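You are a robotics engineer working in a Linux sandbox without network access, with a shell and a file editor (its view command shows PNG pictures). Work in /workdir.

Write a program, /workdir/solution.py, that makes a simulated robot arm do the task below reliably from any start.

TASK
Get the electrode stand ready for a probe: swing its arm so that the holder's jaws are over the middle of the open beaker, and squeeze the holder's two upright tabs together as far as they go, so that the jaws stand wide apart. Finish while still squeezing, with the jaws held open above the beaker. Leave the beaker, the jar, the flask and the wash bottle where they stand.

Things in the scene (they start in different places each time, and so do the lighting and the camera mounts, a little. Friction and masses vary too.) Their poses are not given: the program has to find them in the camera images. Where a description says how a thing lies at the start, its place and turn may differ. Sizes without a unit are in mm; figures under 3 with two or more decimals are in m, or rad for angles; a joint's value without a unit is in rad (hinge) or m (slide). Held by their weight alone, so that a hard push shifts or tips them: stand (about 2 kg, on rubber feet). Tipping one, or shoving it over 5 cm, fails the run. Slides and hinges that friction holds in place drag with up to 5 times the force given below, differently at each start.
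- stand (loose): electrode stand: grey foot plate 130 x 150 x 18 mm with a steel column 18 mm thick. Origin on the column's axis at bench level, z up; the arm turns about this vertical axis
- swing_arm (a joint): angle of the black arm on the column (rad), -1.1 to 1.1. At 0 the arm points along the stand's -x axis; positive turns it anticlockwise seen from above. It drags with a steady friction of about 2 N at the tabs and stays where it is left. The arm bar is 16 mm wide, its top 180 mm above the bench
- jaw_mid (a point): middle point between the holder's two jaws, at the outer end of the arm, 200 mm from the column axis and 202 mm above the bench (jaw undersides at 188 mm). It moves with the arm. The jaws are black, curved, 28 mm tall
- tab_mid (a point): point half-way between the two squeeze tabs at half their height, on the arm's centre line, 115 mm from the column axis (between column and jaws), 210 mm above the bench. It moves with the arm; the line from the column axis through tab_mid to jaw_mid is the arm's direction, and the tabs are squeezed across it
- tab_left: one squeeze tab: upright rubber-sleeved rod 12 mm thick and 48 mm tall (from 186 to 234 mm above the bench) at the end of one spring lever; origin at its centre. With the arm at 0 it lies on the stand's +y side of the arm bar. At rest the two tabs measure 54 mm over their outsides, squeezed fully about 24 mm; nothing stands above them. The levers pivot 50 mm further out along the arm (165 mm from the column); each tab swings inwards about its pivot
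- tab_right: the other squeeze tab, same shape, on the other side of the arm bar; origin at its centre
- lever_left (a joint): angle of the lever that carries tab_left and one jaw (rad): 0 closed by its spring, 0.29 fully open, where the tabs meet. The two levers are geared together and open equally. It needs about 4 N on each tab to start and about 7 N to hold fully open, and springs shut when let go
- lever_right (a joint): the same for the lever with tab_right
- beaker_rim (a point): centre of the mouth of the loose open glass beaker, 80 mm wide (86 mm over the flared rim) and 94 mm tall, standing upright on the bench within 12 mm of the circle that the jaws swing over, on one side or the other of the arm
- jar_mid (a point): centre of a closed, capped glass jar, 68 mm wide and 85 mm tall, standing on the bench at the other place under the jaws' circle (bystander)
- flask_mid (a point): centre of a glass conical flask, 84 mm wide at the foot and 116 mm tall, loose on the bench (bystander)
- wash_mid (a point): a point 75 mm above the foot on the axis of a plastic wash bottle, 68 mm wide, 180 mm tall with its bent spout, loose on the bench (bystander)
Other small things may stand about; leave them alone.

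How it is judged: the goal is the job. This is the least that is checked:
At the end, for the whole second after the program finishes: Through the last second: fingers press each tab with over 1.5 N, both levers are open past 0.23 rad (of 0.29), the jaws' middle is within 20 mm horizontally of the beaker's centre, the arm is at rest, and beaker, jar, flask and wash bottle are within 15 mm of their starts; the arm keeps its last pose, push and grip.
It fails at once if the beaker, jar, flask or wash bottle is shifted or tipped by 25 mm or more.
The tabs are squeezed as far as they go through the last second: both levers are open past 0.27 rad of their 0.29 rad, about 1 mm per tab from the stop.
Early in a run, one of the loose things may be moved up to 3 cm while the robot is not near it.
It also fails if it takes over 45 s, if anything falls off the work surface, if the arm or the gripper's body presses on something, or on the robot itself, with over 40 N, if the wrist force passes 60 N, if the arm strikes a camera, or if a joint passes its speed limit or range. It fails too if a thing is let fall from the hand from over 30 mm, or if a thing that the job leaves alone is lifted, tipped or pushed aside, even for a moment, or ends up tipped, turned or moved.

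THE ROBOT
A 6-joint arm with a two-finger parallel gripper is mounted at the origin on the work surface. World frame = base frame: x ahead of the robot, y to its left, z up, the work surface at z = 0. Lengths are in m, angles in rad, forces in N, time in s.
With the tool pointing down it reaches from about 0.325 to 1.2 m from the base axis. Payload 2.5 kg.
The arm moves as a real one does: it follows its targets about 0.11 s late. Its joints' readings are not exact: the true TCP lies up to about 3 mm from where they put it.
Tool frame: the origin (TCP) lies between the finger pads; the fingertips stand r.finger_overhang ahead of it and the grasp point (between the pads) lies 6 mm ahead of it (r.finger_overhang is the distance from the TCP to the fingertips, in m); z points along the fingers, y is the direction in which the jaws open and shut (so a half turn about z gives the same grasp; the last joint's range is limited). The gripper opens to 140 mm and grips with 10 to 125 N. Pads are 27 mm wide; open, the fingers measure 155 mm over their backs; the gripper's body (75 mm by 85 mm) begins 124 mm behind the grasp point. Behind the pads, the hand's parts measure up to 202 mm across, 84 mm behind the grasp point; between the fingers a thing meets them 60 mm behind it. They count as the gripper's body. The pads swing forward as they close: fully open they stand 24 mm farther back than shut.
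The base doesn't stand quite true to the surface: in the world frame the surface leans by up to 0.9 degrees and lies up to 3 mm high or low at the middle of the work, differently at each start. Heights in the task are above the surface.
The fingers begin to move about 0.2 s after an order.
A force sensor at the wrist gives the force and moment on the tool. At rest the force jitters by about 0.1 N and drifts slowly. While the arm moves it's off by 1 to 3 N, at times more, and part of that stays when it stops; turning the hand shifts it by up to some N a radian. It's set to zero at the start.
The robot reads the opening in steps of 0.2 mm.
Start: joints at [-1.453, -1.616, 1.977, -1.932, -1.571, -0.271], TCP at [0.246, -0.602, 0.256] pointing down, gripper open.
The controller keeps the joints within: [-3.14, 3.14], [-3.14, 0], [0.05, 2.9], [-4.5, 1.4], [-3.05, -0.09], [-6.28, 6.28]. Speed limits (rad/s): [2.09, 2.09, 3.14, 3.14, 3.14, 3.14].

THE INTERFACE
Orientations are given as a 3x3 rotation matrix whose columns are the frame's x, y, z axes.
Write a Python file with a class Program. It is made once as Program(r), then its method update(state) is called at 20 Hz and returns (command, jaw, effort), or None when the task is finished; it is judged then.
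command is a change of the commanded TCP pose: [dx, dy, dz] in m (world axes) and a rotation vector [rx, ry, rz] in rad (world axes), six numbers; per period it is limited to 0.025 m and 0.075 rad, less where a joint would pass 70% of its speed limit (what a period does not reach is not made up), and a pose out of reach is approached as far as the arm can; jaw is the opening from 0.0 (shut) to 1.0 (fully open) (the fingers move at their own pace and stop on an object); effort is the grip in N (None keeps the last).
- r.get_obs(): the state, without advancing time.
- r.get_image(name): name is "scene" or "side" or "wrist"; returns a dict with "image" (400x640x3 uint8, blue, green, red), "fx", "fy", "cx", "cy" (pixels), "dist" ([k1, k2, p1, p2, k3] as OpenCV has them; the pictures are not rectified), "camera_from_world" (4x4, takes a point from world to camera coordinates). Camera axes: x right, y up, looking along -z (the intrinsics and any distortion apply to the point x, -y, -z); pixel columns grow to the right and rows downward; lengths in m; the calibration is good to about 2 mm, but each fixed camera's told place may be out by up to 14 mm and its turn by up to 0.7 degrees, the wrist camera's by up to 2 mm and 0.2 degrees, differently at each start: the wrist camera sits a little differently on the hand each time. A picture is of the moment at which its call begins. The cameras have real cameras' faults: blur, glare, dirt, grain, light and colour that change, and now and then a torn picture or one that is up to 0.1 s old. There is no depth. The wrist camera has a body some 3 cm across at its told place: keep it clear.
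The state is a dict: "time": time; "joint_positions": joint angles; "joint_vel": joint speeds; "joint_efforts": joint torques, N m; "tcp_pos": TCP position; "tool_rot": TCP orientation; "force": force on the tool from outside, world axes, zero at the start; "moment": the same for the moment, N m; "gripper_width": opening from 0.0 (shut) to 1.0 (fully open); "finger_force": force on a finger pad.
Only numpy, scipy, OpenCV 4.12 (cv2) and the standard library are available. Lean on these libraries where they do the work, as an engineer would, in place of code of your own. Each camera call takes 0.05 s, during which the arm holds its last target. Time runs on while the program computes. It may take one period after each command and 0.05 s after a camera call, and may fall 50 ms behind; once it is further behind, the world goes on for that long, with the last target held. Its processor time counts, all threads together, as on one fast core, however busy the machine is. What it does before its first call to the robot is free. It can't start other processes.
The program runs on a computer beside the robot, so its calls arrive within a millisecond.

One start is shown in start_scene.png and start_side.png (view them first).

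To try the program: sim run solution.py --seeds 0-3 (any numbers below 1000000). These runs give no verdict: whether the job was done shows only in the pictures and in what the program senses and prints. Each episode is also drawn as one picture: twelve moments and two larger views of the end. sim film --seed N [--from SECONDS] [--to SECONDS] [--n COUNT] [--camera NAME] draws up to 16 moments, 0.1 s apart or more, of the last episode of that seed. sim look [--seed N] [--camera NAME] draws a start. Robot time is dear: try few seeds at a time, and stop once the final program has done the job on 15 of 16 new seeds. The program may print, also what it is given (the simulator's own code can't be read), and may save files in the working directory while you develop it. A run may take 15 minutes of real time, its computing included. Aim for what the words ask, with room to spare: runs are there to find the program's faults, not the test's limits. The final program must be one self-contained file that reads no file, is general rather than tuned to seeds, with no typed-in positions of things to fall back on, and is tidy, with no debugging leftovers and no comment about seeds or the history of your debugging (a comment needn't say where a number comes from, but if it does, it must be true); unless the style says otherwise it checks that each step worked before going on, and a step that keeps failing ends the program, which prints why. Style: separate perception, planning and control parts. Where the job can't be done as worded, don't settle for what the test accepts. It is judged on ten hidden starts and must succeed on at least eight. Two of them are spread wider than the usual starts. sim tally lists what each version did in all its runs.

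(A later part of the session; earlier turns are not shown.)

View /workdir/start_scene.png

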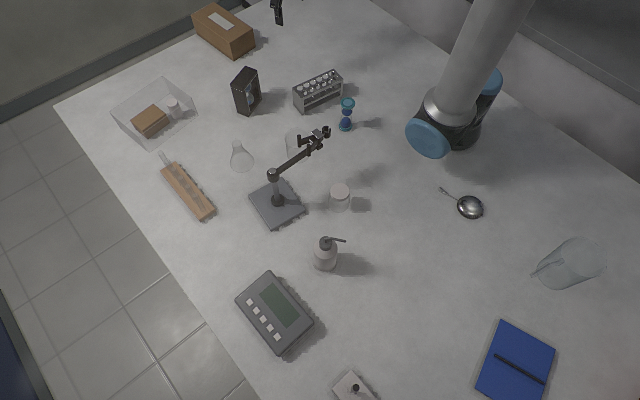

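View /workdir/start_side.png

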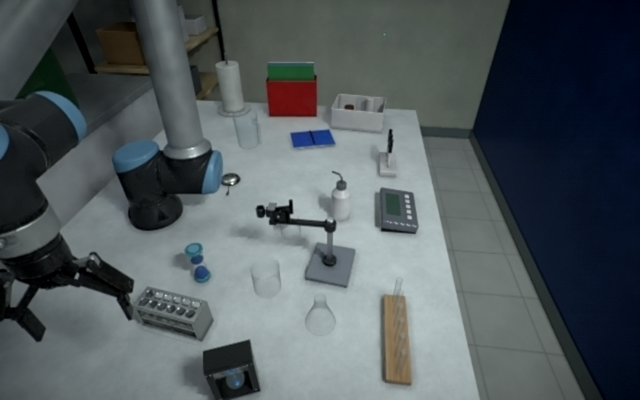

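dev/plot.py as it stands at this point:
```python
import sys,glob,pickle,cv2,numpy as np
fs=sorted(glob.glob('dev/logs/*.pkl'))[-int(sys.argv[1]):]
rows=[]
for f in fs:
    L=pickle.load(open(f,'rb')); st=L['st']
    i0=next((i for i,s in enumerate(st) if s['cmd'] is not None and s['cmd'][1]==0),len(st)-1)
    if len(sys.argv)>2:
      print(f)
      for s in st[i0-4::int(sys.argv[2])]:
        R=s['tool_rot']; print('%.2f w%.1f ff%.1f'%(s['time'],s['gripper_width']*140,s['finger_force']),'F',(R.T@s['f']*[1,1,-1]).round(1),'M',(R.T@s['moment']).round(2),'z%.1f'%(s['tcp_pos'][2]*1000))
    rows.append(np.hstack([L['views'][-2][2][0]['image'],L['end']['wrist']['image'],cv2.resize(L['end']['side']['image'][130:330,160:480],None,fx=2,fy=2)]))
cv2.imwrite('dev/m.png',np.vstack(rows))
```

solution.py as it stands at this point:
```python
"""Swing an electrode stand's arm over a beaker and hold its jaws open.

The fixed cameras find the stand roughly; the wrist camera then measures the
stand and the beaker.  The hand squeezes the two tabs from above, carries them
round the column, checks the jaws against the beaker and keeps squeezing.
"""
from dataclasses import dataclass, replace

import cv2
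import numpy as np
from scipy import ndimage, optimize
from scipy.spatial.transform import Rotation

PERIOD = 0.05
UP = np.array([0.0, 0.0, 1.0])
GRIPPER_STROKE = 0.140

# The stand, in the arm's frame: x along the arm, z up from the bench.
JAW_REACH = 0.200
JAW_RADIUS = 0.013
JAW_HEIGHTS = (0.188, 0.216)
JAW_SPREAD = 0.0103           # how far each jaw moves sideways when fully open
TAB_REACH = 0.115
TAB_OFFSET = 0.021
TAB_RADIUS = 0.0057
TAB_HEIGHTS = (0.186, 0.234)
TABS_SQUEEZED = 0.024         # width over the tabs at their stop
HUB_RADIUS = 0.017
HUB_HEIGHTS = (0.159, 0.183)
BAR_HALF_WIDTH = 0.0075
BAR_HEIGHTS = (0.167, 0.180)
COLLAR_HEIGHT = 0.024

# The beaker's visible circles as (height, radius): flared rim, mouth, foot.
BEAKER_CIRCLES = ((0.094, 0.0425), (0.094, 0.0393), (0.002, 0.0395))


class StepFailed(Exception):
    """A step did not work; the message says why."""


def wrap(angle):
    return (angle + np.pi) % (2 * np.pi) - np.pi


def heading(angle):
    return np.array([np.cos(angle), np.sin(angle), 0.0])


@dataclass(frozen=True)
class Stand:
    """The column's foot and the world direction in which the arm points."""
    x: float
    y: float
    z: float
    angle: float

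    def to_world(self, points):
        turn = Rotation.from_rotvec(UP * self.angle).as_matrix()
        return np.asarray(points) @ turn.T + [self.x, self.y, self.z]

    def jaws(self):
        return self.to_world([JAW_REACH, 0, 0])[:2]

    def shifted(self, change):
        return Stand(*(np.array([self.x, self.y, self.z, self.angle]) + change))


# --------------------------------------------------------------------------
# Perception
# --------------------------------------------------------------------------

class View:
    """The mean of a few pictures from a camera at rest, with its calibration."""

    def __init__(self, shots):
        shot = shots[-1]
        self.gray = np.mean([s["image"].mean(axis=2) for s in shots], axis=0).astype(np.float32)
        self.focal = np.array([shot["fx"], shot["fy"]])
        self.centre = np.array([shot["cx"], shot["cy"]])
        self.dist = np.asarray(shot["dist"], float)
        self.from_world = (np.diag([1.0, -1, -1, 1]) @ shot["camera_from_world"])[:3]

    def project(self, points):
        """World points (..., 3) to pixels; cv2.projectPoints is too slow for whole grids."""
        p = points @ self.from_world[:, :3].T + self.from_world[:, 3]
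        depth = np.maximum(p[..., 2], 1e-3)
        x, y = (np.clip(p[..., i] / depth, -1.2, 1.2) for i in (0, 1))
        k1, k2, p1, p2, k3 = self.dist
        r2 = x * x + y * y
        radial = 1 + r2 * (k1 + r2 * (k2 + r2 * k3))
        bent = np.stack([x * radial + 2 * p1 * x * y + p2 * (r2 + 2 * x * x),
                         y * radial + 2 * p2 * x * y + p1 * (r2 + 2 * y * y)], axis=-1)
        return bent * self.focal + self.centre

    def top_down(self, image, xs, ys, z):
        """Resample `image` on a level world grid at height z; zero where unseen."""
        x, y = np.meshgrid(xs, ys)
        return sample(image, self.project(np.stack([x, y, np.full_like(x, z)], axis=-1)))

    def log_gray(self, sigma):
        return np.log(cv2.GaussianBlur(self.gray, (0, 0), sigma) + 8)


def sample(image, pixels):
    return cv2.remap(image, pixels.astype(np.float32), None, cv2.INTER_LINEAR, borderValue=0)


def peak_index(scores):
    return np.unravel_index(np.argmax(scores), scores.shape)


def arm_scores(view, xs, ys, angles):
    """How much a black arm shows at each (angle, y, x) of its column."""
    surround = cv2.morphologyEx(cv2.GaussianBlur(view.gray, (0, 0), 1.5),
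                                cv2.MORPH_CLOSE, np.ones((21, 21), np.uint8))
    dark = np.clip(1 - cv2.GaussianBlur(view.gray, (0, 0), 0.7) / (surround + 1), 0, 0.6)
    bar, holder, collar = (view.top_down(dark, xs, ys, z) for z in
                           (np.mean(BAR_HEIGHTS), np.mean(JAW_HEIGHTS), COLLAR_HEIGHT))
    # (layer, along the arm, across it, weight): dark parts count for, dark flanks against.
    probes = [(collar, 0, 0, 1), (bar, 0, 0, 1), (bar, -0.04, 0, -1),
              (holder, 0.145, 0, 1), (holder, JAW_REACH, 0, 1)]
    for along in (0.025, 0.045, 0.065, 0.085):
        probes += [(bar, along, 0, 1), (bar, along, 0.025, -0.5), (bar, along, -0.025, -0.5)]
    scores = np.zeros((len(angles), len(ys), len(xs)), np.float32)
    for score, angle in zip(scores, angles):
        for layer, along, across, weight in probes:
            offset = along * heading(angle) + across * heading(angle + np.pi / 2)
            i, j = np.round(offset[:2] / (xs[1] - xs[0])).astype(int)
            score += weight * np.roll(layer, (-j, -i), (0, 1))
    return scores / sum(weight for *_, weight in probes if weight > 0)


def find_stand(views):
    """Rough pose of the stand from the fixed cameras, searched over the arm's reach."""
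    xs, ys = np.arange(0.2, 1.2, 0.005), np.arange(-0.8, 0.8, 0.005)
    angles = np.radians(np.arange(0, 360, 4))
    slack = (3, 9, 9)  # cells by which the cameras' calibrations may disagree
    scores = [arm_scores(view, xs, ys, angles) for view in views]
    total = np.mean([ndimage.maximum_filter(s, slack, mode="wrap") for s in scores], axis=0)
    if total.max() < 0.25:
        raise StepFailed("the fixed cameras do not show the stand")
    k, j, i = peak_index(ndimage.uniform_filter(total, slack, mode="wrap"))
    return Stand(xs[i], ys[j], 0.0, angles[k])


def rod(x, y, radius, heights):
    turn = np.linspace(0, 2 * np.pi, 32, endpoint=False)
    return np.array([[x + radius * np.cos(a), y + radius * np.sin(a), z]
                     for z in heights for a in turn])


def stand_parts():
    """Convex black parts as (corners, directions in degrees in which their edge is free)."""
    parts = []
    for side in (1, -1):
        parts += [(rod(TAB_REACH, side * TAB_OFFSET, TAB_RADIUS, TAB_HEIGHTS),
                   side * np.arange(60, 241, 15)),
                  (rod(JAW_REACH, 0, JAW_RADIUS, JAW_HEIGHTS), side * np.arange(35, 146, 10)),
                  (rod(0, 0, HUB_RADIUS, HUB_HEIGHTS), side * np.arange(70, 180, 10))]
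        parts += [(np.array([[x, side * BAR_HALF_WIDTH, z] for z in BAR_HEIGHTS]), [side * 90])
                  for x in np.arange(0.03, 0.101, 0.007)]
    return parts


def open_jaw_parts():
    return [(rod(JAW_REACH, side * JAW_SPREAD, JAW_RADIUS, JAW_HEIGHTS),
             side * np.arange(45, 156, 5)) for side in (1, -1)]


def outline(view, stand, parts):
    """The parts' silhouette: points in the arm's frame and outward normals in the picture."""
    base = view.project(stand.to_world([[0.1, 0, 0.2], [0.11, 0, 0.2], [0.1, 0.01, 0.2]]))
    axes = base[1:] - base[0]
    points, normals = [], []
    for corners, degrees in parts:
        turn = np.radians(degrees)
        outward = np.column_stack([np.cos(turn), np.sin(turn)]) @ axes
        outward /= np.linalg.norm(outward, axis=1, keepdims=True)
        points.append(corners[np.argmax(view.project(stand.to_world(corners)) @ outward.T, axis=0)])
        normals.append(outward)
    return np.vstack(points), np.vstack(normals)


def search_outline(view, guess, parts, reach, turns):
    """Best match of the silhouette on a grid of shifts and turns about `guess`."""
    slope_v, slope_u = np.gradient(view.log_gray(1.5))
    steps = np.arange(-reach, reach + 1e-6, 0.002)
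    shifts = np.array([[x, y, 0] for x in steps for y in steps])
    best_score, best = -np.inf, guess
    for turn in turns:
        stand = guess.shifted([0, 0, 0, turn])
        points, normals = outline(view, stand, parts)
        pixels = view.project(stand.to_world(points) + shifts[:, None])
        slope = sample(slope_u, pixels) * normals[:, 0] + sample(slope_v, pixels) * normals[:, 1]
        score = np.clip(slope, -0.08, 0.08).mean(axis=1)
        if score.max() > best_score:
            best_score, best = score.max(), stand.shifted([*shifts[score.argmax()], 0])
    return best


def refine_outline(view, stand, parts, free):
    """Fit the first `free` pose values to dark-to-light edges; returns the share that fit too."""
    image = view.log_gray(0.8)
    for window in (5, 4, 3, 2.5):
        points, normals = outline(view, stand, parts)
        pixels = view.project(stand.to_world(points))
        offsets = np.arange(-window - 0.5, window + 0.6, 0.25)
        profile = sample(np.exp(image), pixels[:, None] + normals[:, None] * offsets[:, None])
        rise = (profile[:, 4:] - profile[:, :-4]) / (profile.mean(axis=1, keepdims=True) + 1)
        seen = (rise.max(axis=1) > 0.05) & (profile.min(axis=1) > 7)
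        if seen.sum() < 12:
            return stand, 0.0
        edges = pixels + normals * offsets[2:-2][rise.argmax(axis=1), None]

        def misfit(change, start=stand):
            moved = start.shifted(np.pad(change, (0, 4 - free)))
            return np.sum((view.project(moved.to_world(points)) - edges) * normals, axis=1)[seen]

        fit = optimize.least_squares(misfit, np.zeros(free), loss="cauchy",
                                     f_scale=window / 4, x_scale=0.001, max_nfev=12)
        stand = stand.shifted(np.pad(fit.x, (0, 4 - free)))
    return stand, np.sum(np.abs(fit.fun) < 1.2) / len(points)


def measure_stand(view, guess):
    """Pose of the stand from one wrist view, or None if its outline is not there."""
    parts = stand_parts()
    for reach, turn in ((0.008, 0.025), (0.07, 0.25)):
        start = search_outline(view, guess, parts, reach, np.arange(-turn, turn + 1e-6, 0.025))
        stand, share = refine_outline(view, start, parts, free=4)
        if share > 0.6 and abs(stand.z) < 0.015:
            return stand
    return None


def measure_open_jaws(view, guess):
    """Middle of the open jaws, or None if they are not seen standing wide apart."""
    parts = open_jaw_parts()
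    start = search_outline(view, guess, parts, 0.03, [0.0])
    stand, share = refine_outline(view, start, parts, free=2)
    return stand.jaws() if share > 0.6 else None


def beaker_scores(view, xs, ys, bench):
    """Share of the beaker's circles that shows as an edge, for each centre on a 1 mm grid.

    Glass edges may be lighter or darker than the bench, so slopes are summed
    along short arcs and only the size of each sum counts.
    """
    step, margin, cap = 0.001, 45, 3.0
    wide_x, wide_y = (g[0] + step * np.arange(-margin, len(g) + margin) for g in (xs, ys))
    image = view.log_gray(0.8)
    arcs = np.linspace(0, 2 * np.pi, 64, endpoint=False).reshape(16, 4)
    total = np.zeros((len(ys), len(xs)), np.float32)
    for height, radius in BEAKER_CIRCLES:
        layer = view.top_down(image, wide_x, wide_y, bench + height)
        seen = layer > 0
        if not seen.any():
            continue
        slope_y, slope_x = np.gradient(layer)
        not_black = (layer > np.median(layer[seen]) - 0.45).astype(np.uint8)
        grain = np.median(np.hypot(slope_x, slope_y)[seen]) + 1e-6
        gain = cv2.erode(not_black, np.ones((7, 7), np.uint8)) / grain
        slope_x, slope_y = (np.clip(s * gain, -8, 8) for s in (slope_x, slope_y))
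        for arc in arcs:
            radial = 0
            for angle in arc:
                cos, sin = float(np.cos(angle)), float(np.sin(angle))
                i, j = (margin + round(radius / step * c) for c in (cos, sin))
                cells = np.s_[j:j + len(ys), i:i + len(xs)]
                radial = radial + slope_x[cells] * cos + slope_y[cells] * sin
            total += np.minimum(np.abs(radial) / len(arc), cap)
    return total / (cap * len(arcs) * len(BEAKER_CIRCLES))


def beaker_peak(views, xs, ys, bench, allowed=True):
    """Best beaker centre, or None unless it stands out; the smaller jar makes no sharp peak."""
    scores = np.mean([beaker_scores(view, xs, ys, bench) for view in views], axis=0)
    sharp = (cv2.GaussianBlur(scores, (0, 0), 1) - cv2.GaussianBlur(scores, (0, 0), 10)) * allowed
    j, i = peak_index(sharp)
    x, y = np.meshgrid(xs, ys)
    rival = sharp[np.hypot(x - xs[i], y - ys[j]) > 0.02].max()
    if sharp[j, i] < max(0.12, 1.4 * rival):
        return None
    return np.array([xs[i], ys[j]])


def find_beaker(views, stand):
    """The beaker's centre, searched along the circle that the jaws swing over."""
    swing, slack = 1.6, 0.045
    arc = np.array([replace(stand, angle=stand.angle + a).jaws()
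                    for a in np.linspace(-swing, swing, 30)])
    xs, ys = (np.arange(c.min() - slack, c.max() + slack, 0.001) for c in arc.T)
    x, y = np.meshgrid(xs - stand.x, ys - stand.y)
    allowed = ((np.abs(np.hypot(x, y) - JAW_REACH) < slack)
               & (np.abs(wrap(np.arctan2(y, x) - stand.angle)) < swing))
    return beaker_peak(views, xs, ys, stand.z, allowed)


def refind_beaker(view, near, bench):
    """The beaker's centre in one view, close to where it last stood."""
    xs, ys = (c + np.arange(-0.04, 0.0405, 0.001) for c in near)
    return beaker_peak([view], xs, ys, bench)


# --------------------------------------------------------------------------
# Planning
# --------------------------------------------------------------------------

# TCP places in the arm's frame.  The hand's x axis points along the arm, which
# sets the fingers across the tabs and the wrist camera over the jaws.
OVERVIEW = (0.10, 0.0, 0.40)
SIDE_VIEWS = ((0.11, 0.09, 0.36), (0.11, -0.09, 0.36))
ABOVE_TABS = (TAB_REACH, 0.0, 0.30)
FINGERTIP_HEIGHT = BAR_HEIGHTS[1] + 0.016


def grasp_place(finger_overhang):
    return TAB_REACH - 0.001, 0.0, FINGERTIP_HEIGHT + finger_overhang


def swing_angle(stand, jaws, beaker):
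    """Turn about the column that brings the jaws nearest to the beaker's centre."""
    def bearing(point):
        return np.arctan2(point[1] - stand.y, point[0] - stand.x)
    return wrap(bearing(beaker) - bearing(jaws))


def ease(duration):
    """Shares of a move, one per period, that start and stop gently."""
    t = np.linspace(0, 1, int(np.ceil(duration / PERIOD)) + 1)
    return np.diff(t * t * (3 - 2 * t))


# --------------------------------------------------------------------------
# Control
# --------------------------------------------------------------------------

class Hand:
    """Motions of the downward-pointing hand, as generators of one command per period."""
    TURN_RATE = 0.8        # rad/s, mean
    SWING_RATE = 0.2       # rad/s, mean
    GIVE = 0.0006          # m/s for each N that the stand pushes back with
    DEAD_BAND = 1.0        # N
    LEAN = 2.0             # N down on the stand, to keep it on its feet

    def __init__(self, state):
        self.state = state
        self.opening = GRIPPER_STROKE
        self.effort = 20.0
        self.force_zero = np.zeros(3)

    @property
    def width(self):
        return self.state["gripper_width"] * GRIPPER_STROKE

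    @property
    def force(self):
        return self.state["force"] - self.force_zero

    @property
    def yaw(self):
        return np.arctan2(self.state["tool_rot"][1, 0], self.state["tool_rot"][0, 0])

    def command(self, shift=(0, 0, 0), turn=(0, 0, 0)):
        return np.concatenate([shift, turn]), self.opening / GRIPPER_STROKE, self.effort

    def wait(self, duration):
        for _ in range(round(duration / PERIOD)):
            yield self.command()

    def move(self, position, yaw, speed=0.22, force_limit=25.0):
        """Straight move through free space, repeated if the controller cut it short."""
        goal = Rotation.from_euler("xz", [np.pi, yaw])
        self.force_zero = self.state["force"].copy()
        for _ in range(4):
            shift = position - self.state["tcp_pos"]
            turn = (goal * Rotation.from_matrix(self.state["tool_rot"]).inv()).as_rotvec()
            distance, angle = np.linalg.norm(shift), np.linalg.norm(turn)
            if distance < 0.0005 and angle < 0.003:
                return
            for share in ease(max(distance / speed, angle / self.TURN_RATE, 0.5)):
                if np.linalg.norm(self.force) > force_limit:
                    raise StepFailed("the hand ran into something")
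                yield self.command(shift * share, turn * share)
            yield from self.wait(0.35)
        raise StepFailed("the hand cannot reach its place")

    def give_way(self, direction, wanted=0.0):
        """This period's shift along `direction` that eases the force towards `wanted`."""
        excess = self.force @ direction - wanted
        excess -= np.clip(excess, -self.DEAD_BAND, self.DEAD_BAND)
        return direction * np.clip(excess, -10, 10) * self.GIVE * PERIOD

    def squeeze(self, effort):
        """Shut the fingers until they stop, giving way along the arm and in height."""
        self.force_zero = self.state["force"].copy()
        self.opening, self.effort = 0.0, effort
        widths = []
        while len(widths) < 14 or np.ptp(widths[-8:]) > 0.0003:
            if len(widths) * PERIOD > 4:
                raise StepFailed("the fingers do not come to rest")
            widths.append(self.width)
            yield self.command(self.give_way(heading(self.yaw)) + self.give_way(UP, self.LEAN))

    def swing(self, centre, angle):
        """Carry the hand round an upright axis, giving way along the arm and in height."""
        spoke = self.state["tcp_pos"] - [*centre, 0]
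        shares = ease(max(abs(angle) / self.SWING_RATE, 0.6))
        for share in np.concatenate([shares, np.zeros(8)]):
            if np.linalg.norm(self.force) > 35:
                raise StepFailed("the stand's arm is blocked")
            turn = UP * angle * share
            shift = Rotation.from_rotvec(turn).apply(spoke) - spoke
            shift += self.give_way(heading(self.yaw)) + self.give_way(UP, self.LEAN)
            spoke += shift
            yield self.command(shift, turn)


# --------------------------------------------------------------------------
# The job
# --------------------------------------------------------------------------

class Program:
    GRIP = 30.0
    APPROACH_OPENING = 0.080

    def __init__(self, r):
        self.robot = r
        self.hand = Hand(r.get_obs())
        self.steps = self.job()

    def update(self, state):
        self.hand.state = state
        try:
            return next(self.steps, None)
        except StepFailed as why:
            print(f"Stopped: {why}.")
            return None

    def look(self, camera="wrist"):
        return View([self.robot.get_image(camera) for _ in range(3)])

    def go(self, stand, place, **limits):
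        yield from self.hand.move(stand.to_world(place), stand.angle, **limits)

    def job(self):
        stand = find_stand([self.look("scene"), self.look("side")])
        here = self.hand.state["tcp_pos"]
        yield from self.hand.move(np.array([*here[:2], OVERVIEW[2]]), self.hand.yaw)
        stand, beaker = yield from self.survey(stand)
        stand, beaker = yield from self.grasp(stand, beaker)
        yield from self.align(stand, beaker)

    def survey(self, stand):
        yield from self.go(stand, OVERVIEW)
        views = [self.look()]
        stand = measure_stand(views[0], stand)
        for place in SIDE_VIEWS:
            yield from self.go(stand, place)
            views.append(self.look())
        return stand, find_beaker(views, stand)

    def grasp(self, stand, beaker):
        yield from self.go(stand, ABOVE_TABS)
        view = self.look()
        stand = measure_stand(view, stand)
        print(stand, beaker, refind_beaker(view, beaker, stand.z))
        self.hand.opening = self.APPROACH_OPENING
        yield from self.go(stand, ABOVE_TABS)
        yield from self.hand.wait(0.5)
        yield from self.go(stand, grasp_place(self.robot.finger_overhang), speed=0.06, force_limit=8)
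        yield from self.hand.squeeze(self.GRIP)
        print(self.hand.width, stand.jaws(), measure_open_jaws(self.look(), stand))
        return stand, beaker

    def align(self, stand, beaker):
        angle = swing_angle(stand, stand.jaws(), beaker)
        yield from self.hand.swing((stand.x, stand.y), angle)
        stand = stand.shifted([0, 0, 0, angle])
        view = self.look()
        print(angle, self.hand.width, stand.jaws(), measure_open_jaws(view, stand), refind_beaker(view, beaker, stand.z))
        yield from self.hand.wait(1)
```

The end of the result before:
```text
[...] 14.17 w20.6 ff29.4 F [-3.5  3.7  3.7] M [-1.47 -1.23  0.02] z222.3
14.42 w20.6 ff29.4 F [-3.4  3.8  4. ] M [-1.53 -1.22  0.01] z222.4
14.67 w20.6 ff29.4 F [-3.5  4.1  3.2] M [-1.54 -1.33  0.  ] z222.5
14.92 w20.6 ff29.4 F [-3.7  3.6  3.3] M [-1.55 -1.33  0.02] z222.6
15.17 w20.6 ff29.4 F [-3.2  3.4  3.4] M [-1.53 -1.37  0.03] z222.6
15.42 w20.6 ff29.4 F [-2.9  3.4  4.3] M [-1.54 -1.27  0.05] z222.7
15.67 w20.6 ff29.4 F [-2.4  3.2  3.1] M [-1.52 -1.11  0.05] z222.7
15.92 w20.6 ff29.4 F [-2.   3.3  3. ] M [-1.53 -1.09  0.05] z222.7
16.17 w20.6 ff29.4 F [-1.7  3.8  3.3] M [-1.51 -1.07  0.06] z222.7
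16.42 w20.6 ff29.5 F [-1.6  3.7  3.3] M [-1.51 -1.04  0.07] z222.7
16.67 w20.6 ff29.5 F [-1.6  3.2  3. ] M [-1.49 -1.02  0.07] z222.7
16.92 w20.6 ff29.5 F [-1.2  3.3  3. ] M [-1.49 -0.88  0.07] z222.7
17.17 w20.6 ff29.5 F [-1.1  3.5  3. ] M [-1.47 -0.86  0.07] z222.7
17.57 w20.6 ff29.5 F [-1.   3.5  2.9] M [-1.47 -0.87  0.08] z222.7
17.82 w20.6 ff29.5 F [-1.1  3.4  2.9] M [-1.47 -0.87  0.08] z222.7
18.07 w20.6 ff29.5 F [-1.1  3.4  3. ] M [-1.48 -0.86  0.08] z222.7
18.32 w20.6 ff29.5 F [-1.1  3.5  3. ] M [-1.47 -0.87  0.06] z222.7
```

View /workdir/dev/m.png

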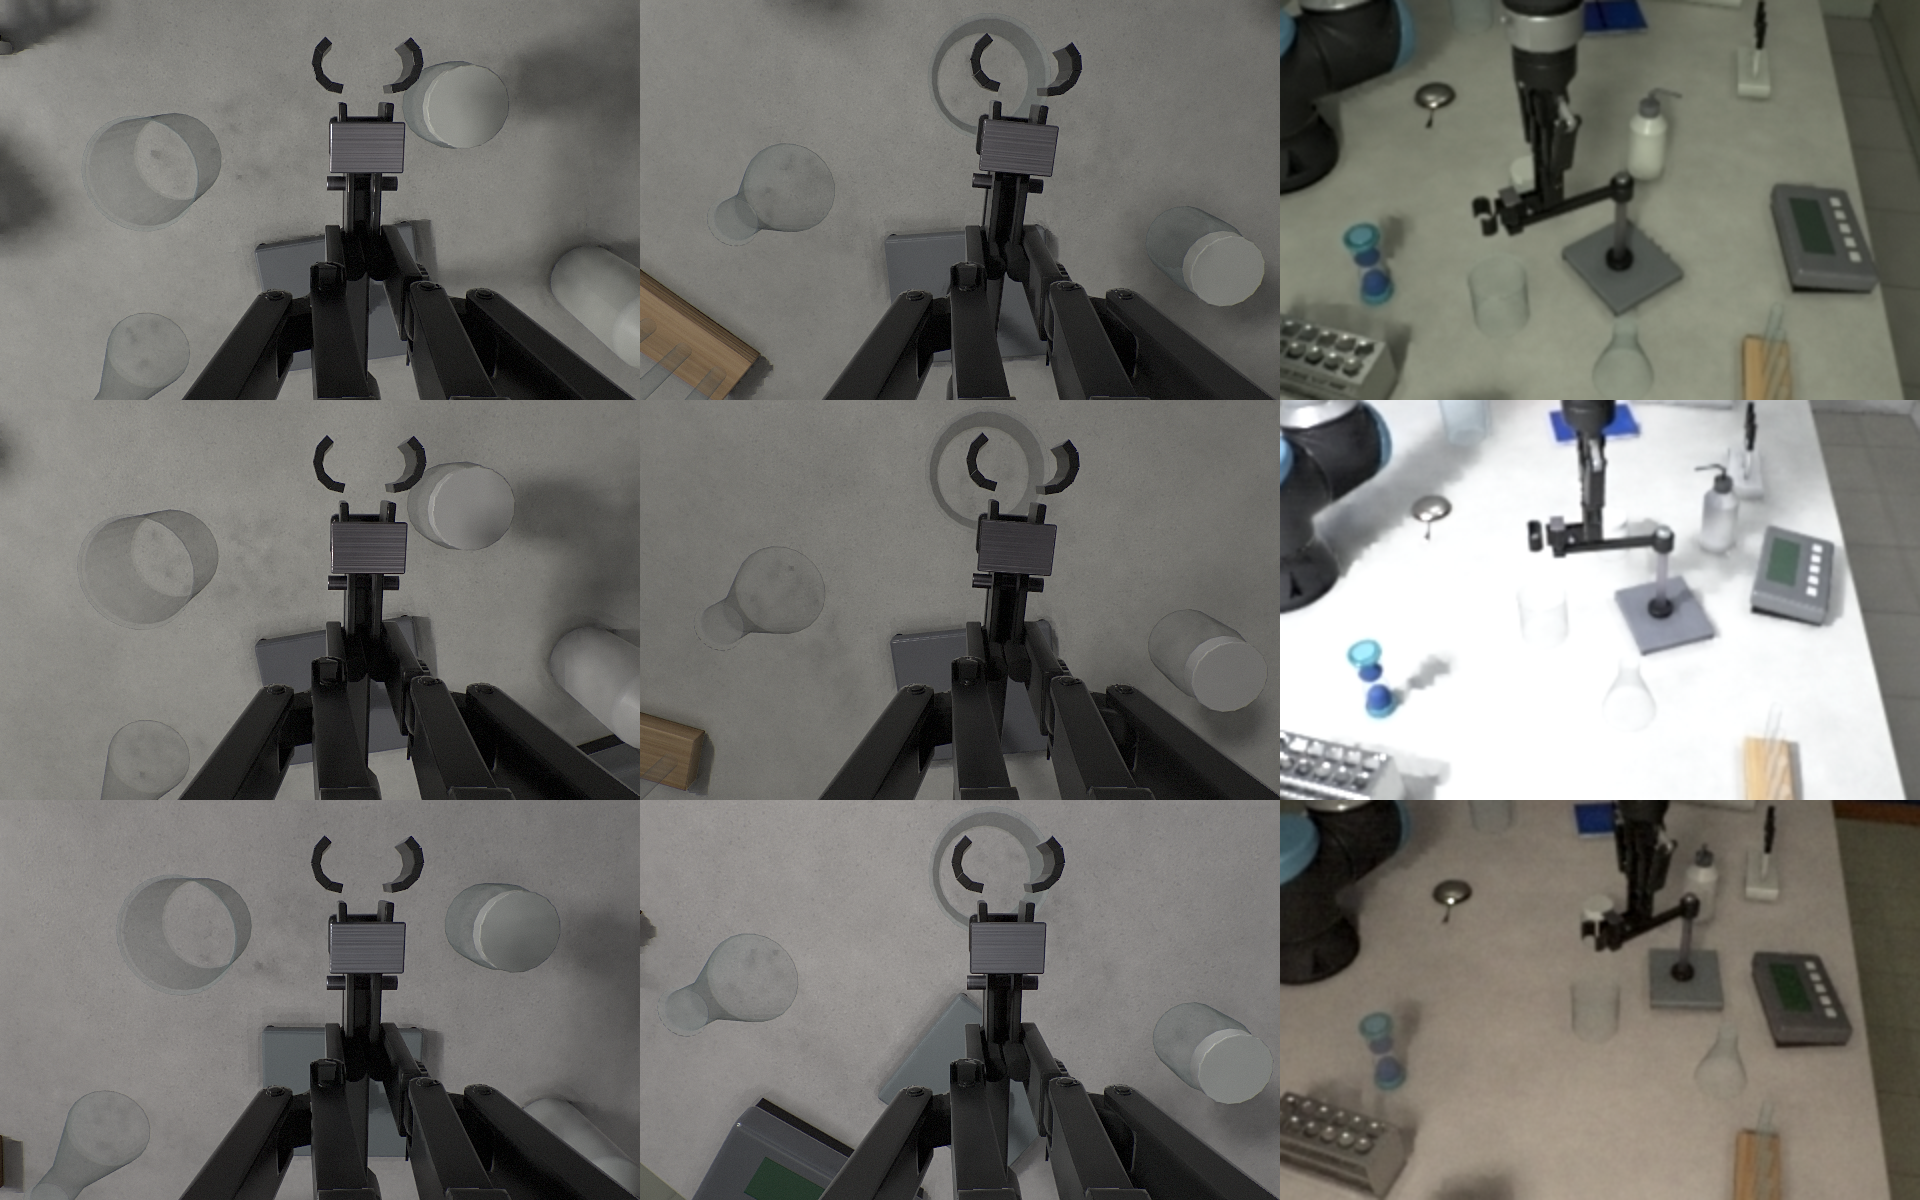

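```bash
cd /workdir; python3 - <<'E'
s=open('solution.py').read()
head=s[:s.index('# TCP places in the arm')]
head=head.replace('''stand and the beaker.  The hand squeezes the two tabs from above, carries them
round the column, checks the jaws against the beaker and keeps squeezing.
''','''stand and the beaker.  The hinge can drag more than the stand's feet grip, so
the hand turns the arm by its bar, close to the column, while pressing the stand
onto the bench.  It then squeezes the tabs from above, checks the open jaws
against the beaker and keeps squeezing.
''')
tail='''# TCP places in the arm's frame.  The hand's x axis points along the arm, which
# sets the fingers across the bar and the tabs, and the wrist camera over the jaws.
OVERVIEW = (0.10, 0.0, 0.40)
SIDE_VIEWS = ((0.11, 0.08, 0.36), (0.11, -0.08, 0.36))
CLOSE_VIEW = (0.11, 0.0, 0.30)
CLEAR_HEIGHT = 0.275          # of the TCP, with the fingertips well above the tabs


@dataclass(frozen=True)
class Grasp:
    """A grasp from above, on the arm's centre line."""
    reach: float              # from the column
    tip_height: float         # of the shut fingertips above the bench
    opening: float            # on the way in and out
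    width: float              # of what is held
    effort: float

    def above(self):
        return self.reach, 0.0, CLEAR_HEIGHT

    def place(self, finger_overhang):
        return self.reach, 0.0, self.tip_height + finger_overhang


# Close to the column, pressing down on the bar cannot tip the stand.
BAR_GRASP = Grasp(0.042, BAR_HEIGHTS[0] - 0.018, 0.050, 2 * BAR_HALF_WIDTH, 80.0)
TAB_GRASP = Grasp(TAB_REACH - 0.001, BAR_HEIGHTS[1] + 0.016, 0.074, TABS_SQUEEZED, 25.0)


def swing_angle(stand, jaws, beaker):
    """Turn about the column that brings the jaws nearest to the beaker's centre."""
    def bearing(point):
        return np.arctan2(point[1] - stand.y, point[0] - stand.x)
    return wrap(bearing(beaker) - bearing(jaws))


def ease(duration):
    """Shares of a move, one per period, that start and stop gently."""
    t = np.linspace(0, 1, int(np.ceil(duration / PERIOD)) + 1)
    return np.diff(t * t * (3 - 2 * t))


# --------------------------------------------------------------------------
# Control
# --------------------------------------------------------------------------

class Hand:
    """Motions of the downward-pointing hand, as generators of one command per period."""
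    TURN_RATE = 0.8           # rad/s, mean
    SWING_RATE = 0.3          # rad/s, mean
    FINGER_SPEED = 0.05       # m/s
    GIVE = np.array([0.0006, 0.0006, 0.0003])  # m/s for each N of unwanted force
    DEAD_BAND = 1.0           # N
    FORCE_LIMIT = 45.0        # N

    def __init__(self, state):
        self.state = state
        self.opening = GRIPPER_STROKE
        self.effort = 20.0
        self.force_zero = np.zeros(3)

    @property
    def width(self):
        return self.state["gripper_width"] * GRIPPER_STROKE

    @property
    def force(self):
        return self.state["force"] - self.force_zero

    @property
    def yaw(self):
        return np.arctan2(self.state["tool_rot"][1, 0], self.state["tool_rot"][0, 0])

    def zero_force(self):
        self.force_zero = self.state["force"].copy()

    def command(self, shift=(0, 0, 0), turn=(0, 0, 0)):
        return np.concatenate([shift, turn]), self.opening / GRIPPER_STROKE, self.effort

    def move(self, position, yaw, speed=0.22, force_limit=20.0):
        """Straight move through free space, repeated if the controller cut it short."""
        goal = Rotation.from_euler("xz", [np.pi, yaw])
        self.zero_force()
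        for _ in range(4):
            shift = position - self.state["tcp_pos"]
            turn = (goal * Rotation.from_matrix(self.state["tool_rot"]).inv()).as_rotvec()
            distance, angle = np.linalg.norm(shift), np.linalg.norm(turn)
            if distance < 0.0007 and angle < 0.004:
                return
            shares = ease(max(distance / speed, angle / self.TURN_RATE, 0.45))
            for share in np.concatenate([shares, np.zeros(6)]):
                if np.linalg.norm(self.force) > force_limit:
                    raise StepFailed("the hand ran into something")
                yield self.command(shift * share, turn * share)
        raise StepFailed("the hand cannot reach its place")

    def give_way(self, press):
        """This period's shift towards no sideways force and `press` N downwards."""
        if np.linalg.norm(self.force) > self.FORCE_LIMIT:
            raise StepFailed("the stand pushes back too hard")
        excess = self.force - UP * press
        excess -= np.clip(excess, -self.DEAD_BAND, self.DEAD_BAND)
        return np.clip(excess, -15, 15) * self.GIVE * PERIOD

    def set_opening(self, opening):
        """Move the free fingers and wait until they are there."""
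        self.opening = opening
        for _ in range(round(2 / PERIOD)):
            if abs(self.width - opening) < 0.003:
                return
            yield self.command()
        raise StepFailed("the fingers do not open as ordered")

    def grip(self, grasp):
        """Shut the fingers slowly, letting the hand centre itself; True if they hold."""
        self.zero_force()
        self.effort = grasp.effort
        widths = []
        for _ in range(round(3.5 / PERIOD)):
            self.opening -= self.FINGER_SPEED * PERIOD
            if self.opening < grasp.width - 0.008:
                self.opening = 0.0
                widths.append(self.width)
            if len(widths) > 8 and np.ptp(widths[-5:]) < 0.0003:
                break
            yield self.command(self.give_way(0.0))
        return (-0.009 < self.width - grasp.width < 0.001
                and self.state["finger_force"] > 0.6 * grasp.effort)

    def bear_down(self, press):
        """Bring the downward force on what is held to `press`; True once it is there."""
        for _ in range(round(3 / PERIOD)):
            if abs(self.force[2] - press) < 4:
                return True
            yield self.command(self.give_way(press))
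        return False

    def swing(self, centre, angle, press):
        """Carry the hand round an upright axis while pressing down."""
        spoke = self.state["tcp_pos"] - [*centre, 0]
        for share in np.concatenate([ease(max(abs(angle) / self.SWING_RATE, 0.6)), np.zeros(4)]):
            turn = UP * angle * share
            shift = Rotation.from_rotvec(turn).apply(spoke) - spoke
            spoke += shift
            yield self.command(shift + self.give_way(press), turn)


# --------------------------------------------------------------------------
# The job
# --------------------------------------------------------------------------

class Program:
    PRESS = 30.0              # N on the stand while its arm is turned

    def __init__(self, r):
        self.robot = r
        self.hand = Hand(r.get_obs())
        self.steps = self.job()

    def update(self, state):
        self.hand.state = state
        try:
            return next(self.steps, None)
        except StepFailed as why:
            print(f"Stopped: {why}.")
            return None

    def look(self, camera="wrist"):
        return View([self.robot.get_image(camera) for _ in range(3)])

    def go(self, stand, place, **limits):
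        yield from self.hand.move(stand.to_world(place), stand.angle, **limits)

    def job(self):
        stand = find_stand([self.look("scene"), self.look("side")])
        here = self.hand.state["tcp_pos"]
        yield from self.hand.move(np.array([*here[:2], OVERVIEW[2]]), self.hand.yaw)
        stand, beaker = yield from self.survey(stand)
        stand, beaker = yield from self.inspect(stand, beaker)
        stand = yield from self.turn_arm(stand, swing_angle(stand, stand.jaws(), beaker))
        stand, beaker = yield from self.inspect(stand, beaker)
        print((yield from self.take(stand, TAB_GRASP)))
        view = self.look()
        print(self.hand.width, stand.jaws(), measure_open_jaws(view, stand), refind_beaker(view, beaker, stand.z))

    def survey(self, stand):
        yield from self.go(stand, OVERVIEW)
        views = [self.look()]
        stand = measure_stand(views[0], stand)
        for place in SIDE_VIEWS:
            yield from self.go(stand, place)
            views.append(self.look())
        return stand, find_beaker(views, stand)

    def inspect(self, stand, beaker):
        self.hand.opening = GRIPPER_STROKE
        yield from self.go(stand, CLOSE_VIEW)
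        view = self.look()
        stand = measure_stand(view, stand)
        beaker = refind_beaker(view, beaker, stand.z)
        print(np.round([stand.x, stand.y, stand.z, stand.angle], 4), beaker, swing_angle(stand, stand.jaws(), beaker))
        return stand, beaker

    def take(self, stand, grasp):
        self.hand.opening = grasp.opening
        yield from self.go(stand, grasp.above())
        yield from self.hand.set_opening(grasp.opening)
        yield from self.go(stand, grasp.place(self.robot.finger_overhang), speed=0.09, force_limit=8.0)
        return (yield from self.hand.grip(grasp))

    def let_go(self, grasp):
        yield from self.hand.set_opening(grasp.opening)
        above = self.hand.state["tcp_pos"].copy()
        above[2] = CLEAR_HEIGHT
        yield from self.hand.move(above, self.hand.yaw, speed=0.15, force_limit=10.0)

    def turn_arm(self, stand, angle):
        print((yield from self.take(stand, BAR_GRASP)))
        print((yield from self.hand.bear_down(self.PRESS)))
        yield from self.hand.swing((stand.x, stand.y), angle, self.PRESS)
        print((yield from self.hand.bear_down(0.0)))
        yield from self.let_go(BAR_GRASP)
        return stand.shifted([0, 0, 0, angle])
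'''
open('solution.py','w').write(head+tail)
E
cat > dev/plot.py <<'E'
import sys,glob,pickle,cv2,numpy as np
fs=sorted(glob.glob('dev/logs/*.pkl'))[-int(sys.argv[1]):]
rows=[]
for f in fs:
    L=pickle.load(open(f,'rb')); st=L['st']
    if len(sys.argv)>2:
      print(f)
      for s in [s for s in st if s['tcp_pos'][2]<.228][::int(sys.argv[2])]:
        R=s['tool_rot']; print('%.2f w%.1f ff%.1f'%(s['time'],s['gripper_width']*140,s['finger_force']),'F',(R.T@s['f']*[1,1,-1]).round(1),'M',(R.T@s['moment']).round(2),(s['tcp_pos']*1000).round(1),'%.3f'%np.arctan2(R[1,0],R[0,0]))
    z=lambda im:cv2.resize(im[110:310,160:480],None,fx=1.5,fy=1.5)
    rows.append(np.hstack([z(L['views'][1][2][0]['image']),z(L['end']['side']['image']),cv2.resize(L['views'][-2][2][0]['image'],(480,300)),cv2.resize(L['end']['wrist']['image'],(480,300))]))
cv2.imwrite('dev/m.png',np.vstack(rows))
E
cat solution.py dev/log.py > dev/run.py; sim run dev/run.py --seeds 3; python3 dev/plot.py 1 2
```

View /workdir/dev/m.png

```text
seed 3: ran (23.91 s, 1.01 s of it while the program computed)
  peaks (forces smoothed over 0.04 s; joint_speed as a share of its limit): {'wrist_N': 29.28, 'joint_speed': 0.54}
  printed:
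    [ 0.6306 -0.1566 -0.0035  2.9696] [ 0.47760378 -0.28175074] 0.8575261484317007
    True
    True
    True
    [ 0.6314 -0.1564 -0.0044  3.8177] [ 0.47960378 -0.28175074] 0.014326888748127153
    True
    0.021119999999999996 [ 0.47535395 -0.28154503] [ 0.47464586 -0.28323768] [ 0.47860378 -0.28075074]
    /workdir/dev/logs/216986537.pkl
seed 3 drawn, picture: /workdir/pics/film_8_3.png
1 run
dev/logs/216986537.pkl
9.86 w50.0 ff0.0 F [-0.1 -0.2  0. ] M [ 0.02 -0.01 -0.01] [ 589.4 -149.5  224.6] 2.970
9.96 w50.0 ff0.0 F [-0.2 -0.3 -0.6] M [ 0.02  0.01 -0.01] [ 589.3 -149.5  211.6] 2.970
10.06 w50.0 ff0.0 F [ 0.   0.8 -0.5] M [ 0.02 -0.   -0.01] [ 589.3 -149.5  199.2] 2.970
10.16 w50.0 ff0.0 F [-0.1 -0.  -0.9] M [ 0.03 -0.01 -0.01] [ 589.3 -149.5  188.2] 2.970
10.26 w50.0 ff0.0 F [-0.4 -0.5 -0.2] M [ 0.03  0.01 -0.01] [ 589.2 -149.4  179.3] 2.970
10.36 w50.0 ff0.0 F [ 0.1 -0.2 -0.8] M [ 0.03 -0.01 -0.01] [ 589.2 -149.4  173.4] 2.970
10.46 w50.0 ff0.0 F [ 0.4 -0.1 -0.4] M [ 0.01  0.01 -0.02] [ 589.1 -149.4  171. ] 2.970
10.56 w50.0 ff0.0 F [ 0.   0.3 -0.1] M [ 0.02 -0.   -0.01] [ 589.2 -149.4  170.6] 2.970
10.66 w50.0 ff0.0 F [ 0.  0. -0.] M [ 0.01 -0.   -0.01] [ 589.3 -149.4  170.6] 2.970
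10.76 w50.0 ff0.0 F [ 0.1  0.1 -0.2] M [ 0.02  0.   -0.01] [ 589.3 -149.4  170.6] 2.970
10.86 w50.0 ff0.0 F [-0.1  0.1 -0.3] M [ 0.02  0.01 -0.02] [ 589.3 -149.4  170.6] 2.970
10.96 w45.0 ff0.0 F [ 0.1  0.1 -0. ] M [ 0.02  0.01 -0.01] [ 589.3 -149.4  170.6] 2.970
11.06 w40.1 ff0.0 F [ 0.2  0.1 -0.1] M [ 0.02  0.   -0.01] [ 589.3 -149.4  170.6] 2.970
11.16 w35.1 ff0.0 F [-0.   0.1 -0.2] M [ 0.03  0.   -0.01] [ 589.3 -149.4  170.6] 2.970
11.26 w30.0 ff0.0 F [-0.1  0.  -0.1] M [ 0.03  0.   -0.01] [ 589.3 -149.4  170.6] 2.970
11.36 w25.1 ff0.0 F [ 0.   0.1 -0.2] M [ 0.01 -0.01 -0.01] [ 589.3 -149.4  170.6] 2.970
11.46 w20.1 ff0.0 F [-0.1 -0.1 -0.2] M [ 0.02  0.01 -0.01] [ 589.3 -149.4  170.6] 2.970
11.56 w15.5 ff13.4 F [1.5 2.7 3.4] M [-1.05  0.56 -0.18] [ 589.4 -149.1  170.6] 2.970
11.66 w13.2 ff78.0 F [4.2 3.7 7.5] M [-1.31  1.43 -0.18] [ 589.4 -149.1  170.9] 2.970
11.76 w13.0 ff77.9 F [0.8 1.7 2.5] M [-0.61  0.27 -0.17] [ 589.3 -149.   170.9] 2.970
11.86 w13.0 ff77.9 F [-1.7  0.3 -0.6] M [-0.15 -0.52 -0.18] [ 589.3 -149.   171. ] 2.970
11.96 w13.0 ff78.0 F [-1.5  0.3 -0.2] M [-0.12 -0.49 -0.18] [ 589.3 -149.   171. ] 2.970
12.06 w13.0 ff78.7 F [2.7 1.2 7.4] M [-0.46  0.95 -0.19] [ 589.4 -149.   170.9] 2.970
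12.16 w13.0 ff79.6 F [ 7.2  2.3 15.1] M [-0.88  2.47 -0.2 ] [ 589.4 -149.   170.8] 2.970
12.26 w13.0 ff80.2 F [ 8.5  2.9 20.5] M [-1.04  3.01 -0.19] [ 589.4 -149.1  170.7] 2.970
12.36 w13.0 ff80.3 F [ 6.5  2.3 21. ] M [-0.85  2.36 -0.19] [ 589.3 -149.1  170.6] 2.970
12.46 w13.0 ff80.3 F [ 4.2  1.4 20.9] M [-0.63  1.55 -0.19] [ 589.2 -149.   170.6] 2.970
12.56 w13.0 ff80.5 F [ 3.5  1.5 22.7] M [-0.64  1.31 -0.19] [ 589.1 -149.   170.6] 2.970
12.66 w13.0 ff80.7 F [ 3.5  1.7 24.4] M [-0.7   1.33 -0.19] [ 589.1 -149.   170.5] 2.970
12.76 w13.0 ff80.8 F [ 3.5  1.7 25.7] M [-0.68  1.27 -0.2 ] [ 589.1 -149.   170.5] 2.970
12.86 w13.0 ff80.9 F [ 2.6  1.4 26. ] M [-0.62  1.05 -0.18] [ 589.  -149.   170.5] 2.970
12.96 w13.0 ff80.9 F [ 2.   2.2 26.7] M [-0.83  0.88 -0.04] [ 589.  -149.   170.5] 2.971
13.06 w13.0 ff81.2 F [ 2.1  4.4 27.9] M [-1.64  0.88  0.33] [ 589.  -149.1  170.4] 2.977
13.16 w13.0 ff81.3 F [ 1.6  4.4 27.7] M [-1.58  0.69  0.58] [ 588.9 -149.4  170.4] 2.988
13.26 w13.0 ff81.3 F [ 1.2  2.5 26.9] M [-1.12  0.46  0.64] [ 588.8 -149.9  170.4] 3.005
13.36 w13.0 ff81.3 F [ 0.7  1.9 27.7] M [-0.79  0.4   0.7 ] [ 588.7 -150.7  170.4] 3.025
13.46 w13.0 ff81.3 F [ 0.3  1.7 27.7] M [-0.63  0.44  0.71] [ 588.6 -151.8  170.4] 3.050
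13.56 w13.0 ff81.4 F [ 1.1  1.4 27.1] M [-0.63  0.45  0.71] [ 588.5 -153.   170.4] 3.079
13.66 w13.0 ff81.5 F [ 0.9  1.7 28.6] M [-0.61  0.49  0.71] [ 588.5 -154.3  170.4] 3.112
13.76 w13.0 ff81.5 F [ 1.3  1.1 29.1] M [-0.58  0.46  0.71] [ 588.4 -155.8  170.4] -3.136
13.86 w13.0 ff81.5 F [ 0.6  1.  28.2] M [-0.54  0.31  0.72] [ 588.5 -157.4  170.4] -3.099
13.96 w13.0 ff81.5 F [ 0.3  1.7 28.3] M [-0.54  0.17  0.72] [ 588.6 -159.   170.4] -3.059
14.06 w13.0 ff81.5 F [ 1.   1.9 28.6] M [-0.51  0.11  0.71] [ 588.7 -160.8  170.3] -3.017
14.16 w13.0 ff81.5 F [ 0.   1.6 28.3] M [-0.45  0.02  0.72] [ 589.  -162.5  170.3] -2.974
14.26 w13.0 ff81.5 F [-0.5  1.3 27.9] M [-0.38 -0.04  0.73] [ 589.3 -164.3  170.3] -2.930
14.36 w13.0 ff81.5 F [-0.7  1.1 28.4] M [-0.36 -0.07  0.73] [ 589.8 -166.1  170.3] -2.886
14.46 w13.0 ff81.5 F [-1.   1.5 28.5] M [-0.35 -0.09  0.74] [ 590.3 -167.9  170.3] -2.842
14.56 w13.0 ff81.5 F [-0.9  0.9 28.2] M [-0.3  -0.14  0.74] [ 590.9 -169.7  170.3] -2.798
14.66 w13.0 ff81.5 F [-0.8  0.7 28.4] M [-0.26 -0.18  0.75] [ 591.5 -171.3  170.3] -2.755
14.76 w13.0 ff81.5 F [-1.4  1.6 28.8] M [-0.26 -0.22  0.74] [ 592.2 -173.   170.3] -2.714
14.86 w13.0 ff81.5 F [-0.8  0.4 28.9] M [-0.2  -0.24  0.74] [ 592.9 -174.5  170.3] -2.674
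14.96 w13.0 ff81.5 F [-1.7  1.2 28.6] M [-0.15 -0.29  0.75] [ 593.7 -175.9  170.3] -2.636
15.06 w13.0 ff81.5 F [-1.   0.4 28.7] M [-0.13 -0.31  0.75] [ 594.4 -177.2  170.3] -2.600
15.16 w13.0 ff81.6 F [-1.9  0.6 29.6] M [-0.11 -0.34  0.74] [ 595.1 -178.3  170.3] -2.568
15.26 w13.0 ff81.6 F [-1.3  0.7 28.8] M [-0.06 -0.33  0.76] [ 595.8 -179.3  170.3] -2.539
15.36 w13.0 ff81.6 F [-1.7  0.5 29. ] M [ 0.   -0.31  0.76] [ 596.4 -180.2  170.3] -2.513
15.46 w13.0 ff81.6 F [-1.5  0.2 28.7] M [ 0.05 -0.3   0.76] [ 597.  -180.9  170.4] -2.492
15.56 w13.0 ff81.6 F [-1.6 -0.  28.8] M [ 0.08 -0.28  0.76] [ 597.4 -181.4  170.4] -2.476
15.66 w13.0 ff81.6 F [-1.6 -0.  29.3] M [ 0.06 -0.24  0.76] [ 597.7 -181.8  170.4] -2.465
15.76 w13.0 ff81.6 F [-1.4  0.  29.1] M [ 0.06 -0.22  0.74] [ 597.9 -182.   170.4] -2.459
15.86 w13.0 ff81.6 F [-1.3  0.2 29. ] M [ 0.06 -0.19  0.76] [ 597.9 -182.1  170.4] -2.457
15.96 w13.0 ff81.5 F [-1.4 -0.1 28.6] M [ 0.15 -0.22  0.76] [ 597.9 -182.1  170.4] -2.457
16.06 w13.0 ff80.8 F [-2.7 -3.1 22.3] M [ 1.17 -0.7   0.77] [ 597.9 -182.   170.5] -2.456
16.16 w13.0 ff80.1 F [-4.1 -5.9 15.6] M [ 2.2  -1.08  0.76] [ 597.8 -181.9  170.6] -2.457
16.26 w13.0 ff79.5 F [-4.2 -7.4 11.1] M [ 2.68 -1.14  0.76] [ 597.9 -181.9  170.6] -2.457
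16.36 w13.0 ff79.3 F [-2.5 -6.3  9.3] M [ 2.34 -0.63  0.72] [ 597.9 -181.8  170.7] -2.457
16.46 w13.0 ff79.2 F [-1.5 -5.1  8.2] M [ 1.98 -0.25  0.7 ] [ 598.  -181.9  170.7] -2.457
16.56 w13.0 ff79.0 F [-0.8 -4.1  7. ] M [ 1.68 -0.07  0.71] [ 598.1 -181.9  170.8] -2.457
16.66 w13.0 ff78.9 F [-0.8 -3.7  5.8] M [ 1.54 -0.04  0.72] [ 598.1 -181.9  170.8] -2.457
16.76 w13.0 ff78.8 F [-0.9 -3.5  4.7] M [ 1.46 -0.03  0.71] [ 598.2 -181.9  170.9] -2.457
16.86 w13.0 ff78.7 F [-0.6 -3.1  3.8] M [1.35 0.01 0.72] [ 598.2 -181.9  170.9] -2.457
16.96 w13.0 ff78.7 F [-0.5 -2.9  3.7] M [1.26 0.04 0.71] [ 598.2 -181.9  170.9] -2.457
17.06 w13.0 ff78.7 F [-0.5 -2.8  3.6] M [1.23 0.05 0.7 ] [ 598.2 -181.9  170.9] -2.457
17.16 w35.5 ff0.0 F [-1.  -0.1 -0.2] M [ 0.01  0.02 -0.01] [ 597.7 -181.5  170.3] -2.456
17.26 w50.0 ff0.0 F [ 0.1  0.1 -0.5] M [ 0.02  0.01 -0.01] [ 597.7 -181.5  170.3] -2.456
17.36 w50.0 ff0.0 F [ 0.2 -0.1 -1.6] M [ 0.02  0.   -0.01] [ 597.5 -181.3  173. ] -2.456
17.46 w50.0 ff0.0 F [ 0.4 -0.  -2. ] M [ 0.01  0.01 -0.  ] [ 597.4 -181.3  183.4] -2.456
17.56 w50.0 ff0.0 F [ 0.7  0.7 -0.5] M [ 0.02 -0.   -0.01] [ 597.6 -181.4  200.9] -2.456
17.66 w50.0 ff0.0 F [ 0.3 -0.7 -0.2] M [ 0.02  0.01 -0.  ] [ 597.8 -181.5  222.1] -2.456
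20.46 w73.9 ff0.0 F [ 0.2 -0.3 -1.1] M [ 0.01  0.01 -0.01] [ 542.3 -227.7  221.7] -2.465
20.56 w73.9 ff0.0 F [-0.1  0.1 -0.5] M [ 0.01  0.01 -0.01] [ 542.3 -227.6  217.3] -2.465
20.66 w73.9 ff0.0 F [ 0.3 -0.  -0.1] M [0.02 0.01 0.  ] [ 542.4 -227.7  216.7] -2.465
20.76 w73.9 ff0.0 F [ 0.  0. -0.] M [ 0.02  0.01 -0.  ] [ 542.4 -227.7  216.6] -2.465
20.86 w73.9 ff0.0 F [ 0.1 -0.1 -0.1] M [ 0.02  0.01 -0.01] [ 542.4 -227.7  216.6] -2.465
20.96 w73.9 ff0.0 F [0.  0.1 0.1] M [ 0.01  0.01 -0.01] [ 542.5 -227.7  216.6] -2.465
21.06 w69.1 ff0.0 F [-0.  0. -0.] M [ 0.01  0.01 -0.02] [ 542.4 -227.7  216.6] -2.465
21.16 w64.0 ff0.0 F [-0.  0.  0.] M [ 0.01  0.   -0.  ] [ 542.4 -227.7  216.6] -2.465
21.26 w59.1 ff0.0 F [-0.1  0.1  0.1] M [0.01 0.01 0.  ] [ 542.5 -227.7  216.6] -2.465
21.36 w54.1 ff0.7 F [-0.1  1.6  1. ] M [-0.46  0.01 -0.  ] [ 542.4 -227.7  216.6] -2.465
21.46 w49.3 ff4.7 F [-3.7  3.4  5.4] M [-1.21 -1.21  0.01] [ 542.7 -227.6  216.9] -2.465
21.56 w44.4 ff5.2 F [-4.6  1.   6.1] M [-0.27 -1.51 -0.12] [ 543.  -227.5  217.2] -2.465
21.66 w39.3 ff5.7 F [-4.2  1.2  7.6] M [-0.41 -1.5  -0.09] [ 543.1 -227.4  217.5] -2.465
21.76 w34.3 ff6.2 F [-4.9  1.8  8.3] M [-0.59 -1.64 -0.07] [ 543.2 -227.3  217.7] -2.465
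21.86 w29.4 ff6.6 F [-5.3  2.   8.4] M [-0.69 -1.73 -0.05] [ 543.3 -227.1  218. ] -2.465
21.96 w24.4 ff7.1 F [-4.8  1.8  7.9] M [-0.56 -1.7  -0.03] [ 543.4 -226.9  218.2] -2.465
22.06 w21.1 ff24.4 F [-4.5  1.   7.4] M [-0.28 -1.54 -0.02] [ 543.6 -226.7  218.4] -2.465
22.16 w21.1 ff24.3 F [-3.9 -0.4  5.4] M [ 0.25 -1.37 -0.02] [ 543.6 -226.6  218.5] -2.465
22.26 w21.1 ff24.2 F [-3.7 -1.2  4.3] M [ 0.53 -1.26 -0.03] [ 543.7 -226.4  218.6] -2.465
```

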